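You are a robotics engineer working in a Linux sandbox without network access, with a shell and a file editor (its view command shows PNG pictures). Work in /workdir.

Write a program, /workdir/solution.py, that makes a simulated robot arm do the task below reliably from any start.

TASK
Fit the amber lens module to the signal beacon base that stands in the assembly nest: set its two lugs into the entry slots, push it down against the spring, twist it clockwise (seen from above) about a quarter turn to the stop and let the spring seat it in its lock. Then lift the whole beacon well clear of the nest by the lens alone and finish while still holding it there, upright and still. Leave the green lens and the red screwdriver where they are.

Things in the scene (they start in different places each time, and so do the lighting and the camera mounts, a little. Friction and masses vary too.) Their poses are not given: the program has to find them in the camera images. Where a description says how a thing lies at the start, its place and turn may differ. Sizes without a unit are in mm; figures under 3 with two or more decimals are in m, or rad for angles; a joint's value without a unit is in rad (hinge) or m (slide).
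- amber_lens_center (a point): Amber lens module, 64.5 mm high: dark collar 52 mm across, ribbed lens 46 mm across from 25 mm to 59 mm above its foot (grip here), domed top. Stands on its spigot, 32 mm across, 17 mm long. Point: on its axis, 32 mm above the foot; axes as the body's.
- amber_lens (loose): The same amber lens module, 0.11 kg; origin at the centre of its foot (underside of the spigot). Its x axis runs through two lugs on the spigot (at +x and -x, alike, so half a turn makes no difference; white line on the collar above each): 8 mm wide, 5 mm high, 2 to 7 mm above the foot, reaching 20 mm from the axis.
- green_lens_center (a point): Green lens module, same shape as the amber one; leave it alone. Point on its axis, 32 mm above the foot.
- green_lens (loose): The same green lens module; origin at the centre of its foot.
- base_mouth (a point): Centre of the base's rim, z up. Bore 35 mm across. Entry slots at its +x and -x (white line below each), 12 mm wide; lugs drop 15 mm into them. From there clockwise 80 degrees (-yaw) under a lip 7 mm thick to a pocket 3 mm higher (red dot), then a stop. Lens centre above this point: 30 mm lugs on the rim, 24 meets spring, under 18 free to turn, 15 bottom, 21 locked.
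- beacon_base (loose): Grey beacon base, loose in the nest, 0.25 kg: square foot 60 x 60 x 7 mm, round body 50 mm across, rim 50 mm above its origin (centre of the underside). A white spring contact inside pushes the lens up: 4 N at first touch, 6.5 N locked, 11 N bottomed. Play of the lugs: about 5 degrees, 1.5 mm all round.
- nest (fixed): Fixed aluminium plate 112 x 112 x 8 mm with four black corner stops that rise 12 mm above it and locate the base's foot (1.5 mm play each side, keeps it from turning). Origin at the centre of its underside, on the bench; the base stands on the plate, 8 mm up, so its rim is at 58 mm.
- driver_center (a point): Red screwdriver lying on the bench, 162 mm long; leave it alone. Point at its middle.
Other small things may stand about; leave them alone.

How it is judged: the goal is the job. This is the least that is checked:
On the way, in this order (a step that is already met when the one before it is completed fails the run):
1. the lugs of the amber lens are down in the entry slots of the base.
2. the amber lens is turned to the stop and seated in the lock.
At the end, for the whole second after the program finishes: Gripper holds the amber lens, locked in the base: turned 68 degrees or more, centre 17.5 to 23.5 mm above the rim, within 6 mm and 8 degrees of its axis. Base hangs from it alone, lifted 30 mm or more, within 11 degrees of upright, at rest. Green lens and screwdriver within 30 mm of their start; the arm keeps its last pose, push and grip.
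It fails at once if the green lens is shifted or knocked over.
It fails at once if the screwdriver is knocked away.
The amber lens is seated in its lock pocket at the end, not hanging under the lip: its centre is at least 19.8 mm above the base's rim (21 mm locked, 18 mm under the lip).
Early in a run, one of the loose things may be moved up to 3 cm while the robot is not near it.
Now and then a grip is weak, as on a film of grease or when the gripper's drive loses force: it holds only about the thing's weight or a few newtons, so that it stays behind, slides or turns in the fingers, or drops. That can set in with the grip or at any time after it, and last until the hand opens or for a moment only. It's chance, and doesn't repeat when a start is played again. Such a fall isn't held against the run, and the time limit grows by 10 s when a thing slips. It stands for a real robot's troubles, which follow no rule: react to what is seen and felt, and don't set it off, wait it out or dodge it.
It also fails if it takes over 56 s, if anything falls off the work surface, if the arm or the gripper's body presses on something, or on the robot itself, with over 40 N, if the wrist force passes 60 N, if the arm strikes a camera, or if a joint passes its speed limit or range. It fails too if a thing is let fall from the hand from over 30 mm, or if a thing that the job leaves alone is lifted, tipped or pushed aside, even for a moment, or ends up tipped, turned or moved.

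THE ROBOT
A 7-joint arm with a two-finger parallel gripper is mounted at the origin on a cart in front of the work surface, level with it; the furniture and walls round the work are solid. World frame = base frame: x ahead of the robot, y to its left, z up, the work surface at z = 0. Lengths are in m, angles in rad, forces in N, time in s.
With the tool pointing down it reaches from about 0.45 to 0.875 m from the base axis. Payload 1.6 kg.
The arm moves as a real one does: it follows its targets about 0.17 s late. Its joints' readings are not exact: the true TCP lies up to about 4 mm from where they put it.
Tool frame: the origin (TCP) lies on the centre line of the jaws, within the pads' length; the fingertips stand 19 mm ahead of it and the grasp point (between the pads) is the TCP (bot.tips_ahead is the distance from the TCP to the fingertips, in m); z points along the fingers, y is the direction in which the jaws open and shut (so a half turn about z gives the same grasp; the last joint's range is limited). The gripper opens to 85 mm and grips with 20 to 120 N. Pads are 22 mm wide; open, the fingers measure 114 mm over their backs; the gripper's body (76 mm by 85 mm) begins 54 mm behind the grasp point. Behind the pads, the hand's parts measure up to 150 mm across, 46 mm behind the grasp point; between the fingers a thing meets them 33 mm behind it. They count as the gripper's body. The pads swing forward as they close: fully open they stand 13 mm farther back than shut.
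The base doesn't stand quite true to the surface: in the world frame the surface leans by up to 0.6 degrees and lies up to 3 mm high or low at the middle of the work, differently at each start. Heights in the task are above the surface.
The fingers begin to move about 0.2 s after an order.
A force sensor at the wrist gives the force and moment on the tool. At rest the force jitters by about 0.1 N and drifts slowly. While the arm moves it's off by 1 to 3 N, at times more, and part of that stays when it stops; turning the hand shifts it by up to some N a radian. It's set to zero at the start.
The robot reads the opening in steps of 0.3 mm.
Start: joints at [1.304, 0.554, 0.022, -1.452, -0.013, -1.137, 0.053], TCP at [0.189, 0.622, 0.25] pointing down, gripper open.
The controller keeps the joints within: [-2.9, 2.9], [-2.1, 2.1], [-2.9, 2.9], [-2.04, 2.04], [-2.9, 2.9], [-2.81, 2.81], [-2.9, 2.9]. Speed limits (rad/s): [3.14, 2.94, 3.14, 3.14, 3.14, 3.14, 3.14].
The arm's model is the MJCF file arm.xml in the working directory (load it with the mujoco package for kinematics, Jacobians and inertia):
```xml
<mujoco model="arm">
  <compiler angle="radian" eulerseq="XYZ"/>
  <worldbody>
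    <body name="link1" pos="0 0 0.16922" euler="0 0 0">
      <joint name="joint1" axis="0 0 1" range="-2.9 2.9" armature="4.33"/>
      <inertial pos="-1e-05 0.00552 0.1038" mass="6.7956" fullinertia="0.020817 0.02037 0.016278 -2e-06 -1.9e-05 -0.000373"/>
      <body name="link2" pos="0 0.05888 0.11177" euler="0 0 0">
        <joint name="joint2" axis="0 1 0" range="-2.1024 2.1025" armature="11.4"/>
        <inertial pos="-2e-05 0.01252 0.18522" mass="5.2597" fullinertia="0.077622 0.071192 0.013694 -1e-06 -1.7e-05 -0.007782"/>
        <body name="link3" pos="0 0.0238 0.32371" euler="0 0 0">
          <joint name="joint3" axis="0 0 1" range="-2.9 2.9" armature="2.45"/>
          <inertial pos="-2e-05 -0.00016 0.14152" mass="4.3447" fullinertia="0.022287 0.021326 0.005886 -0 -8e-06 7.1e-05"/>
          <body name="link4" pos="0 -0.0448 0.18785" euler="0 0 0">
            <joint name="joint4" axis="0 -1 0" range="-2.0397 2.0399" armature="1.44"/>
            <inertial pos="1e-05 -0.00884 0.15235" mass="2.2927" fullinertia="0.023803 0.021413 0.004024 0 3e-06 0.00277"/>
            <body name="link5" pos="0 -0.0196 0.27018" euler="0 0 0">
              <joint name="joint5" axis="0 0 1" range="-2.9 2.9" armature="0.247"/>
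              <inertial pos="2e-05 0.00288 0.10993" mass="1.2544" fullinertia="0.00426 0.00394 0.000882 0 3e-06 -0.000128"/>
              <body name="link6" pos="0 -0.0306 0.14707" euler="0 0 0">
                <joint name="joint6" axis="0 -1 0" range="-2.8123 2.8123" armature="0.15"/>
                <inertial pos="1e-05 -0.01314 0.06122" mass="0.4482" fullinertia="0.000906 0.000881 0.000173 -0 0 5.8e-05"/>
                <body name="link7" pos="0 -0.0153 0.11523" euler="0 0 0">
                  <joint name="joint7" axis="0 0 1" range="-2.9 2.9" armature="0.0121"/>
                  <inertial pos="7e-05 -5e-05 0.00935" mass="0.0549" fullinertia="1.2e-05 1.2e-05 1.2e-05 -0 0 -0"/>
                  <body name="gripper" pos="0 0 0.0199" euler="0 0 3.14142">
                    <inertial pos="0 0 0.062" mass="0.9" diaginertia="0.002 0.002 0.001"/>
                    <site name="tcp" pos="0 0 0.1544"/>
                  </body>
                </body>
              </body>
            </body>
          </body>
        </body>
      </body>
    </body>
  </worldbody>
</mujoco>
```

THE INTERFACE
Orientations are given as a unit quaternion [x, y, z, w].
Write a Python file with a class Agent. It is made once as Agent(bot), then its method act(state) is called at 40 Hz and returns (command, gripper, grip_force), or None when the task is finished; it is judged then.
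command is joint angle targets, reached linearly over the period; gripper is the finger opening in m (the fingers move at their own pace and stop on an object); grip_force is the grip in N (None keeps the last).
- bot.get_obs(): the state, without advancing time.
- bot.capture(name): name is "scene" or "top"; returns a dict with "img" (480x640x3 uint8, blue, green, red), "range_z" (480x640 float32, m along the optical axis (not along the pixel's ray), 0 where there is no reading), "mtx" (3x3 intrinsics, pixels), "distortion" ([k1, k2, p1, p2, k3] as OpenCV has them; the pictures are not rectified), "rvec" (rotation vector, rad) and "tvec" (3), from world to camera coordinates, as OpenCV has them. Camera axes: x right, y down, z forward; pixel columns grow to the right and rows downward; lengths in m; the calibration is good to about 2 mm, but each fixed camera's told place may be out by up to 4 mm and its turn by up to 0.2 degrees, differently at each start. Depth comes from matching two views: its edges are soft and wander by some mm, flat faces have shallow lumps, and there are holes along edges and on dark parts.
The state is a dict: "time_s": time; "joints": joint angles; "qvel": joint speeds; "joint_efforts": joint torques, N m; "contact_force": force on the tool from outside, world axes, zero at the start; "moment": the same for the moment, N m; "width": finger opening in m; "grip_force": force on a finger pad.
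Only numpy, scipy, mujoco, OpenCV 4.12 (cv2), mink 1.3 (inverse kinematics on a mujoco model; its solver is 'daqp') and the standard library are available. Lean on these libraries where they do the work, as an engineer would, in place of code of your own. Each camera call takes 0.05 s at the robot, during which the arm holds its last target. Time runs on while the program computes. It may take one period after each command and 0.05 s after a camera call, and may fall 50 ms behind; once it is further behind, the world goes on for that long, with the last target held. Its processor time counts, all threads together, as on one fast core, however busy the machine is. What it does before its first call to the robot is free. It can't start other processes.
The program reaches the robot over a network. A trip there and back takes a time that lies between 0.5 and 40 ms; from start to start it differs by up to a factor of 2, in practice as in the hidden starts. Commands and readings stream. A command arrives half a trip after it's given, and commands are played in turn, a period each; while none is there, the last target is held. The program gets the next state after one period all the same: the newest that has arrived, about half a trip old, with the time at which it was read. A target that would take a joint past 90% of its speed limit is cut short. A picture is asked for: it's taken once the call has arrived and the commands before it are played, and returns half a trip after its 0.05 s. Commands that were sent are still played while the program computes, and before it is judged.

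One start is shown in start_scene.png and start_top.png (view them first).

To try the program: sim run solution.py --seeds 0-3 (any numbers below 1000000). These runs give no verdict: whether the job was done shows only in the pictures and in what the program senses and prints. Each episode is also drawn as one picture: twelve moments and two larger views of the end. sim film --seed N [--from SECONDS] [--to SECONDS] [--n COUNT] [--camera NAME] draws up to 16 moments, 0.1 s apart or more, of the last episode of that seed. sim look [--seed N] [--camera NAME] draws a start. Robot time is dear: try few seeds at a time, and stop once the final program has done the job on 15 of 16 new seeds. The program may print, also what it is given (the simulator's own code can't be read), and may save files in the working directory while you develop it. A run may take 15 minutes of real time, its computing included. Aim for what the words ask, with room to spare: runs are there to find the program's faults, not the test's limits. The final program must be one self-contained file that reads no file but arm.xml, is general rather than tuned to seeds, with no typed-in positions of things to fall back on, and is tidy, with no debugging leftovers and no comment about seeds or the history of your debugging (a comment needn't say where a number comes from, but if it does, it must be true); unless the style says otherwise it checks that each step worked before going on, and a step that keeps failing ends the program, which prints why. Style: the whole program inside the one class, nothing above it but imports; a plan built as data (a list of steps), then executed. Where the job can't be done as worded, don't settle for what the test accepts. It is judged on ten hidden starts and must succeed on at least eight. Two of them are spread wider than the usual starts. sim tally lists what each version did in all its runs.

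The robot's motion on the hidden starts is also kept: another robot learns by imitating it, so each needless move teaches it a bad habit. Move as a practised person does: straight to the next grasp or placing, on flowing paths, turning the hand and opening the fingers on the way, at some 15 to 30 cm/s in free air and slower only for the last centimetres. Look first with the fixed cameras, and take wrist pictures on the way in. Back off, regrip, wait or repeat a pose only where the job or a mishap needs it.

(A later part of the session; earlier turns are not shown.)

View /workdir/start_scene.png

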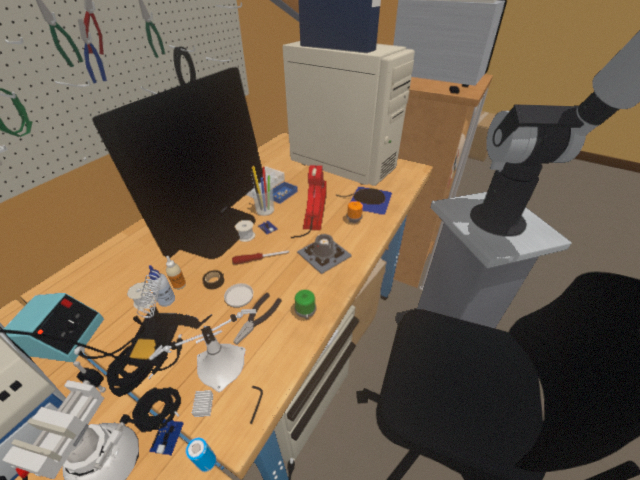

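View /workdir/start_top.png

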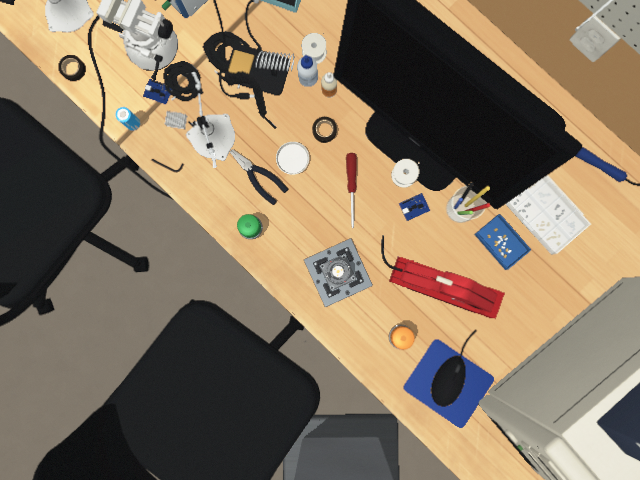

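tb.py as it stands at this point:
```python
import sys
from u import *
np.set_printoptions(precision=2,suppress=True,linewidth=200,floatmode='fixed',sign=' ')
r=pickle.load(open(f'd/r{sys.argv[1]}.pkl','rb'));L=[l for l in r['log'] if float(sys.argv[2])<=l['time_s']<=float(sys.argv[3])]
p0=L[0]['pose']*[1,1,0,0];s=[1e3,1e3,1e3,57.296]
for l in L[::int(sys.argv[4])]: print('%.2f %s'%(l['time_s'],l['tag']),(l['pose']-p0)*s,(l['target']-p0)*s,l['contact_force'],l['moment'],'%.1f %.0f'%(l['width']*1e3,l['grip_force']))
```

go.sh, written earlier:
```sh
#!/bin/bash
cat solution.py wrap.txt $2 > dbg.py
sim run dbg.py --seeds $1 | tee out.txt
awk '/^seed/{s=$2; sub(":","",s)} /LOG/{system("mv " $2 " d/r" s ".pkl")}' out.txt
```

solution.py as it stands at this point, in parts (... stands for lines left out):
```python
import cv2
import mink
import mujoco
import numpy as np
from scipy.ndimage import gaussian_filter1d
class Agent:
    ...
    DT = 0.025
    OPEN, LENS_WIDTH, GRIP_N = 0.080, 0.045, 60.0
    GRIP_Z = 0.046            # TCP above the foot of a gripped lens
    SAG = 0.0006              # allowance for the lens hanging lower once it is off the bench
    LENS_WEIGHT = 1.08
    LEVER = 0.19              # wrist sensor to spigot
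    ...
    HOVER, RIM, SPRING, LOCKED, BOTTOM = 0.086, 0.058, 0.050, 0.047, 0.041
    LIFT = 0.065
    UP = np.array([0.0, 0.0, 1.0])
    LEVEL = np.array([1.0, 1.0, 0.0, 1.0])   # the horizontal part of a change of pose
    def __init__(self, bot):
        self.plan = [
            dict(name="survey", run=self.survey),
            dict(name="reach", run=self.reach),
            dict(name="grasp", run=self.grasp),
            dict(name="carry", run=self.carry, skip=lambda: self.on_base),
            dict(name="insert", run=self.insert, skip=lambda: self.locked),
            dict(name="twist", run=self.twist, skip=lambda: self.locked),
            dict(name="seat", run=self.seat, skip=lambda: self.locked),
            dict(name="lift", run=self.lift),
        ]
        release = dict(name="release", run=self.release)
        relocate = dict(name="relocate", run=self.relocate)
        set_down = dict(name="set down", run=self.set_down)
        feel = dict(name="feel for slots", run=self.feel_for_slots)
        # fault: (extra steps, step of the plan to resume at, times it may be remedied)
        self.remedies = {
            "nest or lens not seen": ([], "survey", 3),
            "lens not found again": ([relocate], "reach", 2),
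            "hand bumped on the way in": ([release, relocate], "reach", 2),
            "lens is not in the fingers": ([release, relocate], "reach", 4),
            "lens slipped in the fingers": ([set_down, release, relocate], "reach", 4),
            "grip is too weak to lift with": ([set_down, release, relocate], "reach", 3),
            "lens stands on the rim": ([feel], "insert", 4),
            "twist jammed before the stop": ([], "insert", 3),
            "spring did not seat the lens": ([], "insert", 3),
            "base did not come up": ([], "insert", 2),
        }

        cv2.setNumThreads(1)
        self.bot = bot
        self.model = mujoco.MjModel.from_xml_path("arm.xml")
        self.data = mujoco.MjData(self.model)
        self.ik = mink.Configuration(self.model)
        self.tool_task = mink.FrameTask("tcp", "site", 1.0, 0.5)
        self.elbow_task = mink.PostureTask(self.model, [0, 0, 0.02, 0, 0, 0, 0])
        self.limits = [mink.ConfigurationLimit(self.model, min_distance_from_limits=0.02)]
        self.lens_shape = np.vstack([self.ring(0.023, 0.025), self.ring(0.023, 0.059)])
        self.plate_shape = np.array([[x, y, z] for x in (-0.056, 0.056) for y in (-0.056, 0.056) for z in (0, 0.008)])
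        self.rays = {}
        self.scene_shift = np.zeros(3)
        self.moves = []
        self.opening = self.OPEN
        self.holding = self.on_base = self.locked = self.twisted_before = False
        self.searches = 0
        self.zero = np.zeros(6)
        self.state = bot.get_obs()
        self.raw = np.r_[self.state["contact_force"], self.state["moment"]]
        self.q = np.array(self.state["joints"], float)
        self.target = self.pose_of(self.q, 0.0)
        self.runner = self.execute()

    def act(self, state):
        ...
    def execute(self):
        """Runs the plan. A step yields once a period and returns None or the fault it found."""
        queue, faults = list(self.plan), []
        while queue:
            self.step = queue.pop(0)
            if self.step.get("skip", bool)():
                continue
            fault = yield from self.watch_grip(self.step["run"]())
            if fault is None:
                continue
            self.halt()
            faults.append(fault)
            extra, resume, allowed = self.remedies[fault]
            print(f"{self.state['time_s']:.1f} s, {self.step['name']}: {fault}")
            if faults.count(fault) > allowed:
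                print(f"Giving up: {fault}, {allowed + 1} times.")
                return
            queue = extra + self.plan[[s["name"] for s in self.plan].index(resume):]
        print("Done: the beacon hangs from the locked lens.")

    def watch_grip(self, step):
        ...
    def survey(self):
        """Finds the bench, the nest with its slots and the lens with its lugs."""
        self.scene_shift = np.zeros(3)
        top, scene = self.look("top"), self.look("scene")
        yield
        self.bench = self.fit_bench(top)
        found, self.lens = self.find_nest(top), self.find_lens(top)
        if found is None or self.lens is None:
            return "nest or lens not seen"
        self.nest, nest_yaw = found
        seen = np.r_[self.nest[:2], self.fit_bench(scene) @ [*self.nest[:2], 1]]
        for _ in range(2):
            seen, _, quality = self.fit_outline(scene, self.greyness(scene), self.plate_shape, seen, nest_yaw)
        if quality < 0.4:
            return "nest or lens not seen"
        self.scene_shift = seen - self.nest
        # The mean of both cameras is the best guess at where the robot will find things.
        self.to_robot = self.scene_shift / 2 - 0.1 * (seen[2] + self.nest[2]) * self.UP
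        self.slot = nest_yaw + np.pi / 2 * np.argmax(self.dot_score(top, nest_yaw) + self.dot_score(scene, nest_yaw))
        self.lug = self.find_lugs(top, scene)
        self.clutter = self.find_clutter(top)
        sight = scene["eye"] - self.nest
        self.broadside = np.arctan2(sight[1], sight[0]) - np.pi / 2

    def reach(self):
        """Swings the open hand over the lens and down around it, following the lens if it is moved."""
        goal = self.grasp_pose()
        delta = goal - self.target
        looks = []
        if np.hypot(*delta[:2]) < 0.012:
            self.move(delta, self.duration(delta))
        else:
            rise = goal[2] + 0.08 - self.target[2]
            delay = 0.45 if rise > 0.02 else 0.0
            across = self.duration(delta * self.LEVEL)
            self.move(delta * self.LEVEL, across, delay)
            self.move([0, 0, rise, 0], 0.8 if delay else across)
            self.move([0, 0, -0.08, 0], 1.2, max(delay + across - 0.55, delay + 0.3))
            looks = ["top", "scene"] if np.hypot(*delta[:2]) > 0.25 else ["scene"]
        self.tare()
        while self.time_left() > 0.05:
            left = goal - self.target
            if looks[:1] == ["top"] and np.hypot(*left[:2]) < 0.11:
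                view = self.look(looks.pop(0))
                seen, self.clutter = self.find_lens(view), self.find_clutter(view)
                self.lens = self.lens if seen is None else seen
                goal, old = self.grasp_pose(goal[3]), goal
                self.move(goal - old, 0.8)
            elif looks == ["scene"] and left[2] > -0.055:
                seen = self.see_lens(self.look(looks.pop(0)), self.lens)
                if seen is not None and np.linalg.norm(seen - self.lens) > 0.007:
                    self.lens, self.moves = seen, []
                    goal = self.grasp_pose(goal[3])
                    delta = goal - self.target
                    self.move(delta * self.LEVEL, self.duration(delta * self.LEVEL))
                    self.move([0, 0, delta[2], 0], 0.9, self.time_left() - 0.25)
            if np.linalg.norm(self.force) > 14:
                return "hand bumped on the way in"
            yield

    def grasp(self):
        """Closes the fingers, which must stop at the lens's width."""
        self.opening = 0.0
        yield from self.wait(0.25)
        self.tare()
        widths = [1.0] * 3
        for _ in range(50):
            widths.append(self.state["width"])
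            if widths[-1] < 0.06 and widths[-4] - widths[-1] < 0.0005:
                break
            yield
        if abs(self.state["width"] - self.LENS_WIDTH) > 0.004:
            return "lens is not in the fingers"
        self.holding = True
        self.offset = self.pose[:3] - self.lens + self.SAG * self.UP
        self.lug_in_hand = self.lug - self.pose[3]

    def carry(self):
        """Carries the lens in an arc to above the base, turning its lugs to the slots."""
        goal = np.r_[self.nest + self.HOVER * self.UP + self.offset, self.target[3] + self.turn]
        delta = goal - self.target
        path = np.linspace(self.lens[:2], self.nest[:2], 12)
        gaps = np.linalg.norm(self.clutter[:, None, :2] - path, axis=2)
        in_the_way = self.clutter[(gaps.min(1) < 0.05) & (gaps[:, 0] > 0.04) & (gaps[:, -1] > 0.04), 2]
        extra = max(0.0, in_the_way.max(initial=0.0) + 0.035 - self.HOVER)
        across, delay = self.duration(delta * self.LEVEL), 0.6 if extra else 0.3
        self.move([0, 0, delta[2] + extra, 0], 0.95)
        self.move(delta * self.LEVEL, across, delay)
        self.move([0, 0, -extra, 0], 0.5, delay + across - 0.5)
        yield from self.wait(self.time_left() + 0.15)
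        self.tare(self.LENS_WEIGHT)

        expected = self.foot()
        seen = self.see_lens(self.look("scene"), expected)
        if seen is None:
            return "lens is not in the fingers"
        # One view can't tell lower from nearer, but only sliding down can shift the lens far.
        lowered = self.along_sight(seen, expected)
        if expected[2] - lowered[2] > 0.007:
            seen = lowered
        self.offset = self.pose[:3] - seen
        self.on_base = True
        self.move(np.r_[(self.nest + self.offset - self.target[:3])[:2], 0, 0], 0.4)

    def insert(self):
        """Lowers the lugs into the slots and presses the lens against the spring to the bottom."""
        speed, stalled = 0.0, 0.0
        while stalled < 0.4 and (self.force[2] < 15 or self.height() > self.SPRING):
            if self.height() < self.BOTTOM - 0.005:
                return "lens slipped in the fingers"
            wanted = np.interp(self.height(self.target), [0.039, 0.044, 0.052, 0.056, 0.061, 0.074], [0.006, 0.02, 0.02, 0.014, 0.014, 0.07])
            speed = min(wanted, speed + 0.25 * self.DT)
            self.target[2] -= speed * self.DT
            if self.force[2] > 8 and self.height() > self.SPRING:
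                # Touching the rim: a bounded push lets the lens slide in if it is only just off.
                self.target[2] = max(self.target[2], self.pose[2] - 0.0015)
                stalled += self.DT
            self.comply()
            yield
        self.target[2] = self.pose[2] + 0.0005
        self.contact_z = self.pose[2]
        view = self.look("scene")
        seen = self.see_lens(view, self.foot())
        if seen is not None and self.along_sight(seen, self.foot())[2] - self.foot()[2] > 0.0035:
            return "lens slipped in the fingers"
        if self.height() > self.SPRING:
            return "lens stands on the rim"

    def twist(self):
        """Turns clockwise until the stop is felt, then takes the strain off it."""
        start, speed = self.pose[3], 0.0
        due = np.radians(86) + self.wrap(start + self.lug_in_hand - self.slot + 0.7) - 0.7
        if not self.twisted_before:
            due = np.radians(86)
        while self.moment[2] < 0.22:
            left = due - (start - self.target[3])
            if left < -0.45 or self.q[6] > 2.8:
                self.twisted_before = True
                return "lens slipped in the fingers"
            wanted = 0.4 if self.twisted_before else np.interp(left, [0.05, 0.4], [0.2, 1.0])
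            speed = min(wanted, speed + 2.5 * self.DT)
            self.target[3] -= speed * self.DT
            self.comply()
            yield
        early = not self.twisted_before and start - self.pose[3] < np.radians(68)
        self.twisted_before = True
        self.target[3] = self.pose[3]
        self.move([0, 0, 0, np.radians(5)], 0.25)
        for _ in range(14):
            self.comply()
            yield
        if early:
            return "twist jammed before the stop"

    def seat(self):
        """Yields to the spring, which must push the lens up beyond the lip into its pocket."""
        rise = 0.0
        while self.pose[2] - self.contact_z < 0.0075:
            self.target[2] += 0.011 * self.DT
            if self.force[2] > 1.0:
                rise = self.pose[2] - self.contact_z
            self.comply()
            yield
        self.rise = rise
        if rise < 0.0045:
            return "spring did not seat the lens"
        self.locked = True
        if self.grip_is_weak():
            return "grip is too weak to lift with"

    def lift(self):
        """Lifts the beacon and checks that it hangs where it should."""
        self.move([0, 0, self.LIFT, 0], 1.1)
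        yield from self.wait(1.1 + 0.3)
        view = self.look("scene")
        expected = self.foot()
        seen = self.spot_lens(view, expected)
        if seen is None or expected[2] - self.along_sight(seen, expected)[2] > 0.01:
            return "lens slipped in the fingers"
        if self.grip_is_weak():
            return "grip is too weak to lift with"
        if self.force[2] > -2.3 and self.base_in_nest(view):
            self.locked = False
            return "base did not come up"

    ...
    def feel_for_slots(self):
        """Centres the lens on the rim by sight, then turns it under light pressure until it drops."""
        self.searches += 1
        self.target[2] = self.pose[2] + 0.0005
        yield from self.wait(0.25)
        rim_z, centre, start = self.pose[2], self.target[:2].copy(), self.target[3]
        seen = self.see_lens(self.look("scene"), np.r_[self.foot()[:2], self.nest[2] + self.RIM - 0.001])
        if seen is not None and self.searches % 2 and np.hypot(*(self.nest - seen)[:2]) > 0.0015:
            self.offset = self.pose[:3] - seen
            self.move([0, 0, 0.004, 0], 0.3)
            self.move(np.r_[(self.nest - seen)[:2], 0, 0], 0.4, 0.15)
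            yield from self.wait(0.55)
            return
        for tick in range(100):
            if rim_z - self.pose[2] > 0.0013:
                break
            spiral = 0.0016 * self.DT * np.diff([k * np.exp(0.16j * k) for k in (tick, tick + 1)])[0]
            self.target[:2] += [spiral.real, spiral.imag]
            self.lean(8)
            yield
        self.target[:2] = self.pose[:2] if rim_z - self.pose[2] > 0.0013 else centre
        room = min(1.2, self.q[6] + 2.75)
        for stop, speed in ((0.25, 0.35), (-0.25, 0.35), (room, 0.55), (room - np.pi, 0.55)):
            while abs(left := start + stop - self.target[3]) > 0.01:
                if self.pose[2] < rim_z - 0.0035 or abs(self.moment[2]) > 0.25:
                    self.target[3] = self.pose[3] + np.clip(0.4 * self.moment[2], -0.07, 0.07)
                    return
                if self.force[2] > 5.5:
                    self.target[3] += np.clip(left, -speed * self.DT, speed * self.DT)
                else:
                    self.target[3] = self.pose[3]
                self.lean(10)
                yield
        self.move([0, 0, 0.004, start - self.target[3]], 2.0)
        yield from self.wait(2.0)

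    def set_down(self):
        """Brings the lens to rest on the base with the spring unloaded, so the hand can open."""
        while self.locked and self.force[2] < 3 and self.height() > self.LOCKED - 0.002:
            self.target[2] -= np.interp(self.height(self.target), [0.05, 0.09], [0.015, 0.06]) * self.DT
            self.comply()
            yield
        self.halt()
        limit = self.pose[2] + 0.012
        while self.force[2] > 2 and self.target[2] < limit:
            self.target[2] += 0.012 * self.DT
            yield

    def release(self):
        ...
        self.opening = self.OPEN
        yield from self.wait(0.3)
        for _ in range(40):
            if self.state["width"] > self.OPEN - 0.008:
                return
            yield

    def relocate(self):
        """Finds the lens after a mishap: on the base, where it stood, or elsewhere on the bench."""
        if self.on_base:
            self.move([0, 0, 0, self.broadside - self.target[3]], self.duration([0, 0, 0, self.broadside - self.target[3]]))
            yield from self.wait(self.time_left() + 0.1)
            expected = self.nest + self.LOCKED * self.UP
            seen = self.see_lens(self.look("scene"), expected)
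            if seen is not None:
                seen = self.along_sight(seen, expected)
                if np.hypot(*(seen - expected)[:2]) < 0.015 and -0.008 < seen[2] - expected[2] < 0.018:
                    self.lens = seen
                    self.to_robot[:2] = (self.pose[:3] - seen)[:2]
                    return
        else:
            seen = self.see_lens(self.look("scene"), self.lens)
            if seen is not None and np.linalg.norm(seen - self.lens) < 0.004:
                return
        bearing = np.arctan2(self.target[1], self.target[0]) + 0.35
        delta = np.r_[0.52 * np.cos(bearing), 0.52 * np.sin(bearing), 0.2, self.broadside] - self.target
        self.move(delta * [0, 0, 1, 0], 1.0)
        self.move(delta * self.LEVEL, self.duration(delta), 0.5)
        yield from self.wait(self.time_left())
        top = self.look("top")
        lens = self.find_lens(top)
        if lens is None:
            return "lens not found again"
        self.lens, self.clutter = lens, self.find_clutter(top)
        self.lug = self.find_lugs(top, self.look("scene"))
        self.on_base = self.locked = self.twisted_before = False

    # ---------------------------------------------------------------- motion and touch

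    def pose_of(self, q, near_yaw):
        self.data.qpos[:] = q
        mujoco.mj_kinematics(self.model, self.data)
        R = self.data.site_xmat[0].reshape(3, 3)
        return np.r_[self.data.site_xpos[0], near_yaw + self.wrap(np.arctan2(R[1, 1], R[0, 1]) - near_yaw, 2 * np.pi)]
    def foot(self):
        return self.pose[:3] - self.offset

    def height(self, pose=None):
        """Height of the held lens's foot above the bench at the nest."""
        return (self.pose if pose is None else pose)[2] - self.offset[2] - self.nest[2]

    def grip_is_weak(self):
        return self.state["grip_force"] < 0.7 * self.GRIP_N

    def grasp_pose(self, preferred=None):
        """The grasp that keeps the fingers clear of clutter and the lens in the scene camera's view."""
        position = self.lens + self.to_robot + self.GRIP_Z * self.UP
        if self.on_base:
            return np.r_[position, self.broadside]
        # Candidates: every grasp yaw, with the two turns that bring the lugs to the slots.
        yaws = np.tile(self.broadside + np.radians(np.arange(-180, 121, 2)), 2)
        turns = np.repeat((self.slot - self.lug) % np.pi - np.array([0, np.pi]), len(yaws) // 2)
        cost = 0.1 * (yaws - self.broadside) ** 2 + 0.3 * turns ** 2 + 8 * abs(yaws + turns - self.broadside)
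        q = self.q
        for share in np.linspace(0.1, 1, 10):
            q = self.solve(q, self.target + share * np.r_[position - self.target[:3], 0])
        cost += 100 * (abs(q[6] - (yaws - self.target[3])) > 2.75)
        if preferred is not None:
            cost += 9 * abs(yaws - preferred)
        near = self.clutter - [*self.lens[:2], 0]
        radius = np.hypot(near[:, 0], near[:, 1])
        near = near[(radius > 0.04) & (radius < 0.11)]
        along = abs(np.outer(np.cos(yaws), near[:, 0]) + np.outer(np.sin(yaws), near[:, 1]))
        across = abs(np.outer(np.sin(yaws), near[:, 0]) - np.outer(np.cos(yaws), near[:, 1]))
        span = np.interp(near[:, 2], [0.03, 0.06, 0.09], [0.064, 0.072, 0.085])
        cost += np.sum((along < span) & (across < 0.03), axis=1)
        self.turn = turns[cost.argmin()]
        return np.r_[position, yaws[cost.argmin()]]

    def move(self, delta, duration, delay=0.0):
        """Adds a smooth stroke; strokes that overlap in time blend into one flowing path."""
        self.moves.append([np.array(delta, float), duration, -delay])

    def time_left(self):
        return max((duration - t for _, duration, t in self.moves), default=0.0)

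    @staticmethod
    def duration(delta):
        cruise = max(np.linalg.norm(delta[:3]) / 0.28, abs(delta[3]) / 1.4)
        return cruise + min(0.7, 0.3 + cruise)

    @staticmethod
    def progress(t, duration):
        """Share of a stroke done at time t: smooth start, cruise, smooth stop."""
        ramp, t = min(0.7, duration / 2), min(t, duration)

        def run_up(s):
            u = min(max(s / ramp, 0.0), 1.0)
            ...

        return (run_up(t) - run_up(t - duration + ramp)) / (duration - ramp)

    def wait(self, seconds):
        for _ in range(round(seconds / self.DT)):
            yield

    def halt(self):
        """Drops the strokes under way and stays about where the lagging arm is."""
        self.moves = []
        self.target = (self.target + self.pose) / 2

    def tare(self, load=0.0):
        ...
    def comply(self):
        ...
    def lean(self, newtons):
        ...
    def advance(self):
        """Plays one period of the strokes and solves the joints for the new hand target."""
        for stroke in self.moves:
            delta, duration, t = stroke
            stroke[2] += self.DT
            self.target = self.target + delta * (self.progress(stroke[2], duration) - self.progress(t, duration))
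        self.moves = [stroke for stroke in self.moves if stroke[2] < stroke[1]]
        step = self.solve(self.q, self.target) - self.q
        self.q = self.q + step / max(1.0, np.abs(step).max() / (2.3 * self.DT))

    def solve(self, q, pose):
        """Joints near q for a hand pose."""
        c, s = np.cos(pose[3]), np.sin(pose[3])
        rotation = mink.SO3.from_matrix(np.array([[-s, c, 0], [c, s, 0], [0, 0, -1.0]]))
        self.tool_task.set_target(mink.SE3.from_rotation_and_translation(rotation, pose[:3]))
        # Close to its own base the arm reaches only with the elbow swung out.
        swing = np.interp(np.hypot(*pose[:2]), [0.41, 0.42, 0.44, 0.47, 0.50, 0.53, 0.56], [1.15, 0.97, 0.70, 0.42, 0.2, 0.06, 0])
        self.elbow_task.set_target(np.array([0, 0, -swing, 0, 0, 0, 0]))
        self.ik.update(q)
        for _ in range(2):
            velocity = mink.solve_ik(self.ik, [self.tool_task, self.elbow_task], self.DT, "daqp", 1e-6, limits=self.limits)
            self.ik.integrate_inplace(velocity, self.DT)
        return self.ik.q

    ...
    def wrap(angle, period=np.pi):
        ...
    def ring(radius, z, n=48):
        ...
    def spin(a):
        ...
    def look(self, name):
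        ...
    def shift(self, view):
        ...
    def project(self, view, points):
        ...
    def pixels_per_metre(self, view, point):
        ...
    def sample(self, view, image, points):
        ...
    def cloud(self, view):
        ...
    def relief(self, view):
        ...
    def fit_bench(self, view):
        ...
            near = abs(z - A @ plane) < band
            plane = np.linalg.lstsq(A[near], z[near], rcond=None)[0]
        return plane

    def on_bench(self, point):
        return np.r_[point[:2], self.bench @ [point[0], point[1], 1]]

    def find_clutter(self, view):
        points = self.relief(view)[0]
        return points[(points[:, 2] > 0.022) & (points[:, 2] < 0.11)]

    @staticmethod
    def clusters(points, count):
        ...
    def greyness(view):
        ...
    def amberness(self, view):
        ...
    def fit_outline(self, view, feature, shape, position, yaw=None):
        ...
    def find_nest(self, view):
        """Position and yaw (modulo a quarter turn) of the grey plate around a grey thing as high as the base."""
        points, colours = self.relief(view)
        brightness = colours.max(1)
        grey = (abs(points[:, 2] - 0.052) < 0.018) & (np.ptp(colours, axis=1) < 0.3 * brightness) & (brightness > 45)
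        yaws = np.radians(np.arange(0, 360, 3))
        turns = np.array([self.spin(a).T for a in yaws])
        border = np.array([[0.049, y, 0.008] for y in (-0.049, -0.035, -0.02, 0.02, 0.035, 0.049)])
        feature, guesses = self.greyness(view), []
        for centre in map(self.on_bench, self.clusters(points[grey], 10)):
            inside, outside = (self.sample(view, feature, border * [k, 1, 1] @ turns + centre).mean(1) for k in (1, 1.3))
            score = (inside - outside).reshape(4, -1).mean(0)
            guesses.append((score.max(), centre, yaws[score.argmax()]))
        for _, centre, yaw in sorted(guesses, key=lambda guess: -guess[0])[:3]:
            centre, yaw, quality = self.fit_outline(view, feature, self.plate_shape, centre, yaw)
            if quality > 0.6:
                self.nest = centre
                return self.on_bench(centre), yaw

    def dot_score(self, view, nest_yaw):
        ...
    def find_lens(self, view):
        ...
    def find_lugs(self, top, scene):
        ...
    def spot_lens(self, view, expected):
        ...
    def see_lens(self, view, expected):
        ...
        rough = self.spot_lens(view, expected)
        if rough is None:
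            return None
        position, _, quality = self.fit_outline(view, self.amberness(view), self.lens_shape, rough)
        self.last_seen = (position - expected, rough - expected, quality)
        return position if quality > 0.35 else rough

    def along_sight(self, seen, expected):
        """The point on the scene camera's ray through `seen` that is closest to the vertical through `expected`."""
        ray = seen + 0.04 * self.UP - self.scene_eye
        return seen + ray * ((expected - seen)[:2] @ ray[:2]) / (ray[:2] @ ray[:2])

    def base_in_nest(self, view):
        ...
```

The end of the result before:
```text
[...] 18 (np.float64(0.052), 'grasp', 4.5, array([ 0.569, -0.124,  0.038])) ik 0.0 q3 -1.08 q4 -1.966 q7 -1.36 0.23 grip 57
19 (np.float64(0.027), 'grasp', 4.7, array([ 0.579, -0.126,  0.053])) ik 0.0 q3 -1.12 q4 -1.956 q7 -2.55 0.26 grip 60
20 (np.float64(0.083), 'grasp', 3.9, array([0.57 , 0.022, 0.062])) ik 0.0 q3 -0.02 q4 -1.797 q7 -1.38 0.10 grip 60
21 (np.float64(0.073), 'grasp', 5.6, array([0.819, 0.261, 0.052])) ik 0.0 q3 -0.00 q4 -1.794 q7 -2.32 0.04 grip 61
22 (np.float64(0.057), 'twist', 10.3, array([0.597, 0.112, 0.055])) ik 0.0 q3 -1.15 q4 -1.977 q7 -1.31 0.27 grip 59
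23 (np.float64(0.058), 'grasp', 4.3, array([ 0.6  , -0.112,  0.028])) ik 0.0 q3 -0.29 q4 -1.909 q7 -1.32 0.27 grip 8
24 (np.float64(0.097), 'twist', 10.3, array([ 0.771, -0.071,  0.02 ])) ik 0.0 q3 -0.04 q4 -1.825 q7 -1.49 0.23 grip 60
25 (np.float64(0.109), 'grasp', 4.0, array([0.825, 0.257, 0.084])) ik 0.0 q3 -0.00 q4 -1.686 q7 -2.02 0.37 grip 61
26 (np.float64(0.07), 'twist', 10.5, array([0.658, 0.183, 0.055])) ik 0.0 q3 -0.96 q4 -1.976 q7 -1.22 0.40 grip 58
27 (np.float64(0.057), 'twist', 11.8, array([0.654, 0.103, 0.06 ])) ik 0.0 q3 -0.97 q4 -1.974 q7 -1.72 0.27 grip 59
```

```bash
cd /workdir; python3 tb.py 23 4.6 7 2 | cut -c1-140
python3 - <<'E'
exec(open('ed.py').read())
# bowed strokes
between("    def move(self","    @staticmethod\n    def duration",'''    def move(self, delta, duration, delay=0.0, bow=0.0):
        """Adds a smooth stroke, bent by `bow` at its middle; strokes that overlap in time blend into one path."""
        self.moves.append(dict(delta=np.array(delta, float), bow=bow, duration=duration, clock=-delay))

    def time_left(self):
        return max((stroke["duration"] - stroke["clock"] for stroke in self.moves), default=0.0)

    def bow_round_base(self, goal):
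        """The least bend that keeps the way to the goal from cutting in close to the robot's base."""
        share = np.linspace(0, 1, 21)[:, None]
        line = self.target[:2] + share * (goal - self.target)[:2]
        outward = line[10] / np.linalg.norm(line[10])
        nearest = min(np.hypot(*line[0]), np.hypot(*line[-1]), 0.52) - 0.002
        for size in np.arange(0, 0.2, 0.005):
            if np.linalg.norm(line + 4 * share * (1 - share) * size * outward, axis=1).min() > nearest:
                break
        return np.r_[size * outward, 0, 0]

''')
between("        for stroke in self.moves:\n","        step = self.solve",'''        for stroke in self.moves:
            old, new = (self.progress(stroke["clock"] + dt, stroke["duration"]) for dt in (0, self.DT))
            self.target = self.target + (new - old) * (stroke["delta"] + 4 * (1 - new - old) * stroke["bow"])
            stroke["clock"] += self.DT
        self.moves = [stroke for stroke in self.moves if stroke["clock"] < stroke["duration"]]
''')
rep('''            self.move(delta * self.LEVEL, across, delay)
            self.move([0, 0, rise''','''            self.move(delta * self.LEVEL, across, delay, self.bow_round_base(goal))
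            self.move([0, 0, rise''')
between("    def halt(self)","    def tare","")
rep("            self.halt()\n            faults","            self.moves = []\n            faults")
rep("        self.halt()\n        limit","        self.target[2] = self.pose[2]\n        limit")
rep('''> 14:
                return "hand''','''> 14:
                self.target = self.pose + [0, 0, 0.003, 0]
                return "hand''')
rep('''if self.step.get("skip", bool)():''','''if "skip" in self.step and self.step["skip"]():''')
# clutter
rep('''                seen, self.clutter = self.find_lens(view), self.find_clutter(view)
                self.lens = self.lens if seen is None else seen
''','''                if (seen := self.find_lens(view)) is not None:
                    self.lens = seen
                    self.note_clutter(view)
''')
rep("        self.clutter = self.find_clutter(top)\n        sight","        self.clutter = self.find_clutter(top, 0.18)\n        sight")
rep("        self.lens, self.clutter = lens, self.find_clutter(top)\n","        self.lens = lens\n        self.note_clutter(top)\n")
between("    def find_clutter","    @staticmethod\n    def clusters",'''    def find_clutter(self, view, ceiling):
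        """Whatever stands on the bench besides the amber lens."""
        points = self.relief(view)[0]
        return points[(points[:, 2] > 0.022) & (points[:, 2] < ceiling) & (np.hypot(*(points - self.lens)[:, :2].T) > 0.04)]

    def note_clutter(self, view):
        """Updates the low clutter only, because the hand is now in the picture too."""
        self.clutter = np.vstack([self.clutter[self.clutter[:, 2] > 0.09], self.find_clutter(view, 0.09)])

''')
between("        radius = np.hypot(near[:, 0], near[:, 1])","        along = abs","        near = near[np.hypot(near[:, 0], near[:, 1]) < 0.11]\n")
rep("(across < 0.03), axis=1)","(across < np.where(near[:, 2] < 0.09, 0.03, 0.05)), axis=1)")
rep("(gaps.min(1) < 0.05) & (gaps[:, 0] > 0.04) & (gaps[:, -1] > 0.04), 2]","(gaps.min(1) < 0.045) & (gaps[:, -1] > 0.04), 2]")
# survey order
rep('''        found, self.lens = self.find_nest(top), self.find_lens(top)
        if found is None or self.lens is None:
            return "nest or lens not seen"
        self.nest, nest_yaw = found
''','''        self.nest, nest_yaw = self.find_nest(top)
        self.lens = None if self.nest is None else self.find_lens(top)
        if self.lens is None:
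            return "nest or lens not seen"
''')
rep('''                self.nest = centre
                return self.on_bench(centre), yaw
''','''                return self.on_bench(centre), yaw
        return None, None
''')
# grasp, carry
rep('''                break
            yield
        if abs(self.state["width"]''','''                break
            if self.on_base:
                self.comply()
            yield
        if abs(self.state["width"]''')
rep('''        self.lug_in_hand = self.lug - self.pose[3]
''','''        self.doubt = 0.0
''')
between("        yield from self.wait(self.time_left() + 0.15)\n        self.tare(self.LENS","    def insert(self)",'''        faltered = False
        for _ in self.wait(self.time_left() + 0.15):
            faltered |= self.grip_is_weak()
            yield
        self.tare(self.LENS_WEIGHT)

        expected = self.foot()
        seen = self.see_lens(self.look("scene"), expected)
        if seen is None:
            return "lens is not in the fingers"
        self.on_base = True
        if not self.fingers_aside():
            return
        # One view can't tell lower from nearer. The lens has slid down if the grip faltered, or if
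        # it has shifted farther than the hand's turn can have carried an off-centre grasp.
        lowered = self.along_sight(seen, expected)
        drop = max(0.0, expected[2] - lowered[2])
        slid = drop > (0.002 if faltered else 0.005 + 0.01 * abs(np.sin(self.turn / 2)))
        self.offset = self.pose[:3] - (lowered if slid else seen)
        self.doubt = 0.0 if slid else drop
        jaw = self.spin(self.pose[3])[:, 0]
        self.to_robot += jaw * (jaw @ (self.offset - self.to_robot))
        self.move(np.r_[(self.nest + self.offset - self.target[:3])[:2], 0, 0], 0.4)

''')
rep('''            wanted = np.interp(self.height(self.target), [0.039, 0.044, 0.052, 0.056, 0.061, 0.074], [0.006, 0.02, 0.02, 0.014, 0.014, 0.07])
''','''            wanted = np.interp(self.height(self.target), heights, speeds)
''')
rep('''        speed, stalled = 0.0, 0.0
''','''        # Slow where the lens may meet the rim, and again at the bottom.
        heights = [0.039, 0.044, 0.052, 0.056, 0.061 + self.doubt / 2, 0.074 + self.doubt / 2]
        speeds = [0.006, 0.02, 0.02, 0.014, 0.014, 0.07]
        speed, stalled = 0.0, 0.0
''')
rep('''        view = self.look("scene")
        seen = self.see_lens(view, self.foot())
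''','''        seen = self.see_lens(self.look("scene"), self.foot()) if self.fingers_aside() else None
''')
rep('''        seen = self.see_lens(self.look("scene"), np.r_[self.foot()[:2], self.nest[2] + self.RIM - 0.001])
''','''        on_rim = np.r_[self.foot()[:2], self.nest[2] + self.RIM - 0.001]
        seen = self.see_lens(self.look("scene"), on_rim) if self.fingers_aside() else None
''')
rep('''    def grip_is_weak(self):''','''    def fingers_aside(self):
        """Whether the scene camera sees the whole lens between the fingers."""
        return abs(self.wrap(self.pose[3] - self.broadside)) < 0.55

    def grip_is_weak(self):''')
between("        due = np.radians(86) +","        while self.moment[2] <","")
rep("left = due - (start","left = np.radians(86) - (start")
rep("contact_z < 0.0075","contact_z < 0.008")
rep("if rise < 0.0045:","if not 0.0045 < rise < 0.0075:")
between("    def relocate(self)","    # ---------------------------------------------------------------- motion",'''    def relocate(self):
        """Finds the lens after a mishap: on the base, where it stood, or elsewhere on the bench."""
        if np.hypot(*(self.target[:3] - self.nest)[:2]) < 0.02:
            back = [0, 0, 0, self.broadside - self.target[3]]
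            self.move(back, self.duration(back))
            yield from self.wait(self.time_left())
        view = self.look("scene")
        if self.find_on_base(view):
            return
        seen = None if self.on_base else self.see_lens(view, self.lens)
        if seen is not None and np.linalg.norm(seen - self.lens) < 0.006:
            return
        # Move out of the way of both cameras.
        bearing = np.arctan2(self.target[1], self.target[0]) + 0.4
        delta = np.r_[0.52 * np.cos(bearing), 0.52 * np.sin(bearing), 0.2, self.broadside] - self.target
        self.move([0, 0, delta[2], 0], 1.0)
        self.move(delta * self.LEVEL, self.duration(delta), 0.5)
        yield from self.wait(self.time_left())
        top, scene = self.look("top"), self.look("scene")
        if (lens := self.find_lens(top)) is not None:
            self.lens, self.on_base, self.locked, self.twisted_before = lens, False, False, False
            self.lug = self.find_lugs(top, scene)
            self.note_clutter(top)
        elif not self.find_on_base(scene):
            return "lens not found standing upright"

''')
rep('"lens not found again": ([relocate], "reach", 2)','"lens not found standing upright": ([relocate], "reach", 1)')
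rep('''    def along_sight(self''','''    def find_on_base(self, view):
        """Whether the lens stands on the base; if so, notes how high."""
        expected = self.nest + self.SPRING * self.UP
        seen = self.see_lens(view, expected)
        if seen is None:
            return False
        seen = self.along_sight(seen, expected)
        if np.hypot(*(seen - expected)[:2]) > 0.015 or not -0.011 < seen[2] - expected[2] < 0.016:
            return False
        self.lens, self.on_base = seen, True
        return True

    def along_sight(self''')
rep("[0.41, 0.42, 0.44, 0.47, 0.50, 0.53, 0.56], [1.15, 0.97,","[0.41, 0.42, 0.44, 0.47, 0.50, 0.53, 0.56], [1.15, 0.97,")
save()
E
cat > inj.txt <<'E'
_B2=Agent
class Agent(_B2):
    MODES={0.5907:'stay',0.6926:'twist',0.6074:'lift',0.5153:'insert',0.686:'lug',0.5441:'carry',0.5886:'hover',0.6798:'aim'}
    def survey(s):
        r=yield from _B2.survey(s)
        s.mode=s.MODES[min(s.MODES,key=lambda k:abs(k-s.nest[0]))];print('  MODE',s.mode);s.fired=0;s.t0={}
        if s.mode=='lug': s.lug+=0.9
        return r
    def carry(s):
        r=yield from _B2.carry(s)
        if s.mode=='aim': s.move([.002,.004,0,0],.3);s.searches=1
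        return r
    def act(s,st):
        r=_B2.act(s,st)
        if r is None or not hasattr(s,'mode'): return r
        dt=st['time_s']-s.t0.setdefault(s.tag,st['time_s'])
        tag,t,w={'stay':('carry',0,.055),'twist':('twist',.6,.047),'lift':('lift',.3,.047),'insert':('insert',1.2,.047),'carry':('carry',.2,.047),'hover':('insert',.1,.047)}.get(s.mode,('',0,0))
        if s.fired==0 and s.tag==tag and dt>=t: s.fired=1;s.tf=st['time_s']
        if s.fired==1 and (s.opening>0 or s.mode in('stay','carry','hover') and st['time_s']>s.tf+.5): s.fired=2
        return (r[0],w,r[2]) if s.fired==1 else r
E
./go.sh 0-7 inj.txt | grep -v -e LOG -e drawn -e printed
```

```text
4.60 grasp [  0.00   0.00  48.03 -90.41] [ -0.21  -0.00  47.59 -90.41] [-1.26 -3.16  0.10] [ 0.03  0.01  0.06] 50.3 0
4.65 grasp [  0.33  -0.02  48.22 -90.39] [ -0.21  -0.00  47.59 -90.41] [ 1.14 -3.37  8.65] [-0.01 -0.18  0.03] 44.6 60
4.70 grasp [  0.37  -0.03  48.21 -90.38] [ -0.21  -0.00  47.59 -90.41] [-2.69 -2.14 15.28] [ 0.27  0.21  0.06] 44.9 61
4.75 carry [  0.36  -0.03  48.21 -90.38] [ -0.21  -0.00  47.68 -90.41] [-2.63 -2.18 15.17] [ 0.25  0.19  0.03] 44.9 61
4.80 carry [  0.36  -0.03  48.21 -90.38] [ -0.21  -0.00  48.32 -90.41] [-2.82 -2.11 15.16] [ 0.25  0.19  0.03] 44.9 61
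4.85 carry [  0.36  -0.03  48.21 -90.38] [ -0.21  -0.00  49.92 -90.41] [-2.82 -2.29 15.30] [ 0.25  0.18  0.04] 44.9 61
4.90 carry [  0.36  -0.03  48.21 -90.38] [ -0.21  -0.00  52.76 -90.41] [-2.65 -2.39 14.43] [ 0.23  0.16  0.05] 44.6 61
4.95 carry [  0.32  -0.03  48.28 -90.38] [ -0.21  -0.00  57.02 -90.41] [-1.35 -2.91  3.38] [ 0.11 -0.07  0.05] 44.6 61
5.00 carry [ -0.14  -0.06  48.66 -90.38] [ -0.21  -0.00  62.72 -90.41] [-1.12 -3.13 -1.07] [ 0.01 -0.04  0.05] 44.6 61
5.05 carry [ -1.05  -0.11  49.96 -90.38] [ -0.19   0.01  69.77 -90.39] [-1.72 -3.30 -1.32] [ 0.01 -0.02  0.06] 44.6 61
5.10 carry [ -1.96  -0.15  52.69 -90.38] [ -0.02   0.10  77.94 -90.25] [-1.92 -2.87 -1.44] [ 0.00  0.01  0.05] 44.6 61
5.15 carry [ -2.29  -0.16  57.22 -90.37] [  0.42   0.32  86.87 -89.91] [-1.88 -3.29 -1.72] [ 0.02  0.00  0.05] 44.6 61
5.20 carry [ -1.91  -0.15  63.52 -90.33] [  1.22   0.74  96.09 -89.28] [-1.38 -2.72 -2.82] [-0.00 -0.01  0.05] 44.6 61
5.25 carry [ -1.19  -0.12  71.24 -90.20] [  2.47   1.38 105.03 -88.30] [-1.17 -3.56 -2.14] [ 0.01  0.00  0.05] 44.6 61
5.30 carry [ -0.30  -0.08  79.90 -89.93] [  4.22   2.29 113.19 -86.93] [-1.72 -3.69 -0.93] [ 0.01 -0.01  0.03] 44.6 61
5.35 carry [  0.69  -0.03  88.95 -89.45] [  6.50   3.47 120.24 -85.14] [-1.66 -3.04 -0.72] [ 0.01  0.00  0.04] 44.6 61
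5.40 carry [  1.92   0.02  97.99 -88.70] [  9.33   4.93 125.95 -82.92] [-1.41 -4.19 -0.81] [ 0.00 -0.01  0.06] 44.6 61
5.45 carry [  3.53   0.33 106.63 -87.62] [ 12.70   6.67 130.20 -80.28] [-1.03 -3.95 -1.18] [-0.01  0.01  0.04] 44.6 61
5.50 carry [  5.60   1.06 114.51 -86.15] [ 16.56   8.67 133.05 -77.25] [-1.33 -3.04 -0.58] [ 0.02 -0.00  0.04] 44.6 61
5.55 carry [  8.12   2.18 121.31 -84.27] [ 20.87  10.90 134.64 -73.87] [-1.75 -3.44 -0.34] [ 0.01  0.01  0.04] 44.6 61
5.60 carry [ 11.12   3.62 126.84 -81.99] [ 25.55  13.33 135.28 -70.20] [-1.12 -3.47 -1.14] [ 0.00 -0.01  0.06] 44.6 61
5.65 carry [ 14.55   5.34 130.99 -79.33] [ 30.50  15.88 135.38 -66.32] [-1.75 -2.61 -1.16] [-0.02  0.01  0.07] 44.6 61
5.70 carry [ 18.45   7.31 134.20 -76.30] [ 35.59  18.52 135.38 -62.33] [-1.87 -2.18 -0.94] [-0.00  0.01  0.06] 44.6 61
5.75 carry [ 22.80   9.50 136.38 -72.97] [ 40.70  21.16 135.38 -58.32] [-1.48 -2.19 -0.43] [-0.00 -0.00  0.06] 44.6 61
5.80 carry [ 27.39  11.86 137.54 -69.39] [ 45.82  23.81 135.38 -54.31] [-1.39 -2.86 -0.82] [ 0.00 -0.01  0.03] 44.6 61
5.85 carry [ 32.12  14.34 137.97 -65.64] [ 50.93  26.45 135.38 -50.30] [-0.44 -2.36 -0.43] [-0.01 -0.00  0.04] 44.6 61
5.90 carry [ 36.96  16.89 138.01 -61.78] [ 56.05  29.10 135.38 -46.29] [-0.85 -2.49 -0.03] [ 0.01 -0.00  0.06] 44.6 61
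5.95 carry [ 41.88  19.47 137.92 -57.85] [ 61.16  31.75 135.38 -42.28] [-2.48 -2.04 -0.50] [ 0.02  0.02  0.03] 44.6 61
6.00 carry [ 46.89  22.08 137.83 -53.89] [ 66.28  34.39 135.38 -38.27] [-0.80 -2.01 -0.21] [ 0.00  0.00  0.03] 44.6 61
6.05 carry [ 51.95  24.70 137.79 -49.91] [ 71.39  37.04 135.38 -34.26] [-1.15 -1.79 -0.67] [ 0.00 -0.00  0.08] 44.6 61
6.10 carry [ 57.05  27.33 137.78 -45.91] [ 76.43  39.64 135.38 -30.31] [-0.92 -1.29 -0.23] [ 0.01  0.02  0.05] 44.6 61
6.15 carry [ 62.16  29.96 137.79 -41.91] [ 81.26  42.14 135.38 -26.52] [ 0.18 -1.52  0.24] [ 0.01  0.00  0.03] 44.6 61
6.20 carry [ 67.26  32.59 137.81 -37.92] [ 85.78  44.48 135.38 -22.97] [ 0.78 -1.19 -0.10] [ 0.01  0.01  0.01] 44.6 61
6.25 carry [ 72.31  35.19 137.81 -33.99] [ 89.89  46.61 135.38 -19.75] [-0.43 -1.10 -0.66] [-0.00 -0.02  0.01] 44.6 61
6.30 carry [ 77.22  37.72 137.78 -30.18] [ 93.52  48.49 135.38 -16.90] [-0.03 -0.36 -1.22] [-0.01 -0.01  0.00] 44.6 61
6.35 carry [ 81.89  40.14 137.73 -26.55] [ 96.64  50.10 135.38 -14.46] [ 1.38 -1.07 -1.82] [ 0.01 -0.02  0.02] 45.5 20
6.40 carry [ 86.24  42.39 137.66 -23.18] [ 99.21  51.43 135.38 -12.44] [ 0.59 -0.44  0.10] [-0.01 -0.02  0.02] 45.8 8
6.45 carry [ 90.19  44.45 137.59 -20.11] [101.24  52.48 135.38 -10.85] [-0.05  0.73 -0.94] [ 0.00 -0.05 -0.00] 44.6 53
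6.50 carry [ 93.62  46.26 137.48 -17.40] [102.74  53.26 135.38  -9.67] [-0.48  0.28 -0.83] [ 0.01 -0.02  0.00] 44.3 63
6.55 carry [ 96.60  47.82 137.41 -15.07] [103.77  53.79 135.38  -8.86] [-0.71 -0.01 -1.39] [-0.01 -0.03 -0.00] 44.3 63
6.60 carry [ 99.07  49.11 137.37 -13.13] [104.39  54.11 135.38  -8.38] [-0.10 -0.33 -1.06] [ 0.01 -0.02 -0.00] 44.3 63
6.65 carry [101.03  50.14 137.34 -11.59] [104.69  54.26 135.38  -8.15] [-1.03  1.03 -0.42] [ 0.00 -0.02 -0.00] 44.3 63
6.70 carry [102.50  50.90 137.34 -10.42] [104.77  54.31 135.38  -8.08] [ 0.38  0.74 -0.90] [-0.00 -0.02 -0.02] 44.3 63
6.75 carry [103.54  51.45 137.35  -9.58] [104.77  54.31 135.38  -8.08] [-0.32  0.58 -1.29] [-0.00 -0.03  0.00] 44.3 63
6.80 carry [104.19  51.92 137.27  -9.02] [104.77  54.31 135.38  -8.08] [-0.28  0.17 -0.91] [-0.01 -0.03 -0.00] 44.3 63
6.85 carry [104.54  52.36 137.08  -8.65] [104.77  54.31 135.38  -8.08] [-0.27  0.76 -1.42] [-0.01 -0.03 -0.02] 44.3 63
6.90 insert [104.74  53.19 136.45  -8.26] [104.77  54.30 135.22  -8.08] [-0.19  0.47 -1.12] [-0.03 -0.00  0.00] 44.3 63
seed 0: ran (6.6 s, 0.07 s of it while the program computed)
  peaks (forces smoothed over 0.04 s; joint_speed as a share of its limit): {'wrist_N': 13.81, 'joint_speed': 0.17}
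      lens [0.6234 0.1644 0.0069] nest [ 0.5907 -0.0133  0.006 ] lug 165 slot 157 score 0.58 next 0.07
      MODE stay
      3.2 reach seen (array([0. , 0.5]), array([-0.7,  0.2]), 1.0) h 0.9
      grasp yaw -7 turn -8 broadside -15 [0.6234 0.1644 0.0069]
    5.3 s, carry: lens is not in the fingers
    5.3 s, release: lens is not in the fingers
    5.3 s, release: lens is not in the fingers
    5.3 s, release: lens is not in the fingers
    5.3 s, release: lens is not in the fingers
    Giving up: lens is not in the fingers, 5 times.
seed 1: ran (20.42 s, 0.1 s of it while the program computed)
  peaks (forces smoothed over 0.04 s; joint_speed as a share of its limit): {'wrist_N': 19.59, 'joint_speed': 0.42}
      lens [ 0.4708 -0.0358 -0.0017] nest [ 0.6926  0.0381 -0.0033] lug 121 slot 155 score 0.23 next 0.10
      MODE twist
      3.6 reach seen (array([-0.4, -0.9]), array([-0.8, -2.3]), 1.0) h 1.4
      grasp yaw -43 turn 34 broadside -9 [ 0.4941 -0.0459 -0.0019]
      6.8 carry seen (array([-0.6, -1.2]), array([-1.6, -3. ]), 0.95) h 87.0
      9.3 insert seen (array([ 0. , -0.9]), array([0., 0.]), 1.0) h 39.6
      twist 89.3 xy [-0.8  0.1]
      rise 5.9
    13.7 s, seat: grip is too weak to lift with
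      16.8 relocate seen (array([1.5, 2.4]), array([0.2, 1.1]), 1.0) h 50.0
      end drop -2.7 Fz -3.1 in nest False
    Done: the beacon hangs from the locked lens.
seed 2: ran (22.21 s, 0.06 s of it while the program computed)
  peaks (forces smoothed over 0.04 s; joint_speed as a share of its limit): {'wrist_N': 21.3, 'joint_speed': 0.42}
      lens [0.6935 0.1696 0.0048] nest [0.6074 0.0007 0.0032] lug 116 slot 115 score 1.30 next 0.09
      MODE lift
      3.3 reach seen (array([-0.4, -0.5]), array([-0.5, -0.4]), 1.0) h 1.8
      grasp yaw -14 turn -1 broadside -14 [0.7082 0.1798 0.0049]
      6.5 carry seen (array([-0.2, -2.1]), array([-0.7, -2.9]), 1.0) h 85.9
      8.7 insert seen (array([-0.1,  0.8]), array([-1.3, -0.6]), 0.9) h 40.7
      twist 84.7 xy [-0.7  1.2]
      rise 6.0
      end drop 69.7 Fz -0.2 in nest True
    14.1 s, lift: lens slipped in the fingers
      18.5 relocate seen (array([2.1, 2.4]), array([0.3, 1.2]), 0.91) h 50.0
      end drop -1.6 Fz -3.8 in nest False
    Done: the beacon hangs from the locked lens.
seed 3: ran (20.1 s, 0.05 s of it while the program computed)
  peaks (forces smoothed over 0.04 s; joint_speed as a share of its limit): {'wrist_N': 27.24, 'joint_speed': 0.47}
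      lens [ 0.6487  0.056  -0.0046] nest [ 0.5153 -0.0241 -0.0059] lug 53 slot 138 score 0.92 next 0.16
      MODE insert
      3.6 reach seen (array([-0.7,  0.7]), array([-1.3,  1.4]), 0.77) h 1.6
      grasp yaw -105 turn 85 broadside -21 [ 0.6697  0.0476 -0.0044]
      7.1 carry seen (array([-0.7, -4.9]), array([-2.1, -6.6]), 0.96) h 87.7
    9.9 s, insert: lens slipped in the fingers
      11.7 relocate seen (array([-1.5, -0.5]), array([-1.5, -3.7]), 0.84) h 50.0
      13.4 insert seen (array([0.5, 0.5]), array([ 0.8, -0.2]), 0.85) h 41.3
      twist 85.1 xy [-1.3  4.3]
      rise 5.9
      end drop -1.9 Fz -4.5 in nest False
    Done: the beacon hangs from the locked lens.
seed 4: ran (25.29 s, 0.05 s of it while the program computed)
  peaks (forces smoothed over 0.04 s; joint_speed as a share of its limit): {'wrist_N': 22.48, 'joint_speed': 0.31}
      lens [0.4815 0.0186 0.0022] nest [0.686  0.0127 0.0005] lug 79 slot 115 score 0.60 next 0.08
      MODE lug
      3.4 reach seen (array([17.8, -9.2]), array([16.9, -8.6]), 0.92) h 1.7
      grasp yaw 7 turn -16 broadside -9 [0.4993 0.0094 0.0022]
      6.9 carry seen (array([-2.6,  1.8]), array([-3.8,  0.8]), 0.94) h 87.0
      8.5 insert seen (array([ 0.3, -0.6]), array([-0.4, -2.1]), 1.0) h 57.6
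    8.5 s, insert: lens stands on the rim
      8.8 feel for slots seen (array([ 0.1, -1.5]), array([-1. , -3.3]), 1.0) h 57.0
      twist 84.4 xy [0.2 0.1]
      rise 6.0
      end drop -0.7 Fz -4.2 in nest False
    Done: the beacon hangs from the locked lens.
seed 5: ran (7.11 s, 0.05 s of it while the program computed)
  peaks (forces smoothed over 0.04 s; joint_speed as a share of its limit): {'wrist_N': 11.8, 'joint_speed': 0.22}
      lens [0.6979 0.0979 0.0076] nest [0.5441 0.0401 0.0071] lug 118 slot 124 score 0.52 next 0.15
      MODE carry
      3.6 reach seen (array([0.5, 0.5]), array([ 0.7, -0.2]), 0.85) h 0.4
      grasp yaw -26 turn 6 broadside -20 [0.6979 0.0979 0.0076]
    5.8 s, carry: lens is not in the fingers
    5.8 s, release: lens is not in the fingers
    5.8 s, release: lens is not in the fingers
    5.8 s, release: lens is not in the fingers
    5.8 s, release: lens is not in the fingers
    Giving up: lens is not in the fingers, 5 times.
seed 6: ran (19.74 s, 0.05 s of it while the program computed)
  peaks (forces smoothed over 0.04 s; joint_speed as a share of its limit): {'wrist_N': 17.35, 'joint_speed': 0.4}
      lens [0.693  0.1251 0.0008] nest [0.5886 0.0564 0.001 ] lug 30 slot 129 score 0.28 next 0.18
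      MODE hover
      3.5 reach seen (array([22.7, -3. ]), array([22.6, -4.2]), 0.77) h -0.2
      grasp yaw 64 turn -81 broadside -18 [0.7156 0.1221 0.0008]
      7.3 carry seen (array([ 1.8, -0.6]), array([ 0.6, -4.4]), 0.92) h 87.5
      9.1 insert seen (array([ 4.2, 13.6]), array([ 3.8, 12.7]), 0.98) h 53.3
    9.1 s, insert: lens stands on the rim
      9.4 feel for slots seen (array([ 5.6, 17.8]), array([ 5. , 16.6]), 0.99) h 57.0
      10.4 insert seen (array([0.4, 0.9]), array([ 0.2, -0.6]), 0.98) h 61.8
    10.4 s, insert: lens stands on the rim
      10.7 feel for slots seen (array([-1.2, -4. ]), array([-2. , -6.5]), 1.0) h 57.0
      14.1 insert seen (array([-0.5,  0.4]), array([-1.7, -2.6]), 0.98) h 58.2
    14.1 s, insert: lens stands on the rim
      14.4 feel for slots seen (array([-0.8, -0.7]), array([-1.9, -3.2]), 0.98) h 57.0
      15.4 insert seen (array([-0. ,  0.5]), array([-0.6, -1.9]), 0.99) h 61.9
    15.4 s, insert: lens stands on the rim
      15.7 feel for slots seen (array([-1.7, -4.4]), array([-2.5, -7.1]), 1.0) h 57.0
      18.4 insert seen (array([0.1, 0.2]), array([-1. , -2.4]), 0.91) h 56.2
    18.4 s, insert: lens stands on the rim
    Giving up: lens stands on the rim, 5 times.
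seed 7: ran (34.69 s, 0.05 s of it while the program computed)
  peaks (forces smoothed over 0.04 s; joint_speed as a share of its limit): {'wrist_N': 20.07, 'joint_speed': 0.57}
      lens [ 0.4381 -0.0344  0.0012] nest [ 0.6798 -0.0316  0.0041] lug 129 slot 122 score 0.34 next 0.18
      MODE aim
      3.4 reach seen (array([-16.,  -9.]), array([-16.6,  -9.9]), 0.85) h -3.0
      grasp yaw 2 turn -7 broadside -6 [ 0.4221 -0.0434  0.0012]
      7.2 carry seen (array([-1.7, -2.9]), array([-2. , -4.1]), 0.86) h 86.4
      8.8 insert seen (array([0.5, 1.1]), array([-0.2, -1.2]), 0.85) h 55.9
    8.8 s, insert: lens stands on the rim
      9.2 feel for slots seen (array([0.7, 2.3]), array([0., 0.]), 0.85) h 57.0
      25.2 insert seen (array([0.5, 1.2]), array([-0.6, -0.6]), 0.88) h 56.0
    25.2 s, insert: lens stands on the rim
      25.5 feel for slots seen (array([0.6, 2.1]), array([-0.6, -0.6]), 0.85) h 57.0
      27.9 insert seen (array([-0.1,  0.2]), array([-1.7, -1.8]), 0.87) h 40.0
      twist 85.4 xy [-2.1  2.2]
      rise 5.9
      end drop -2.5 Fz -3.4 in nest False
    Done: the beacon hangs from the locked lens.
8 run
```

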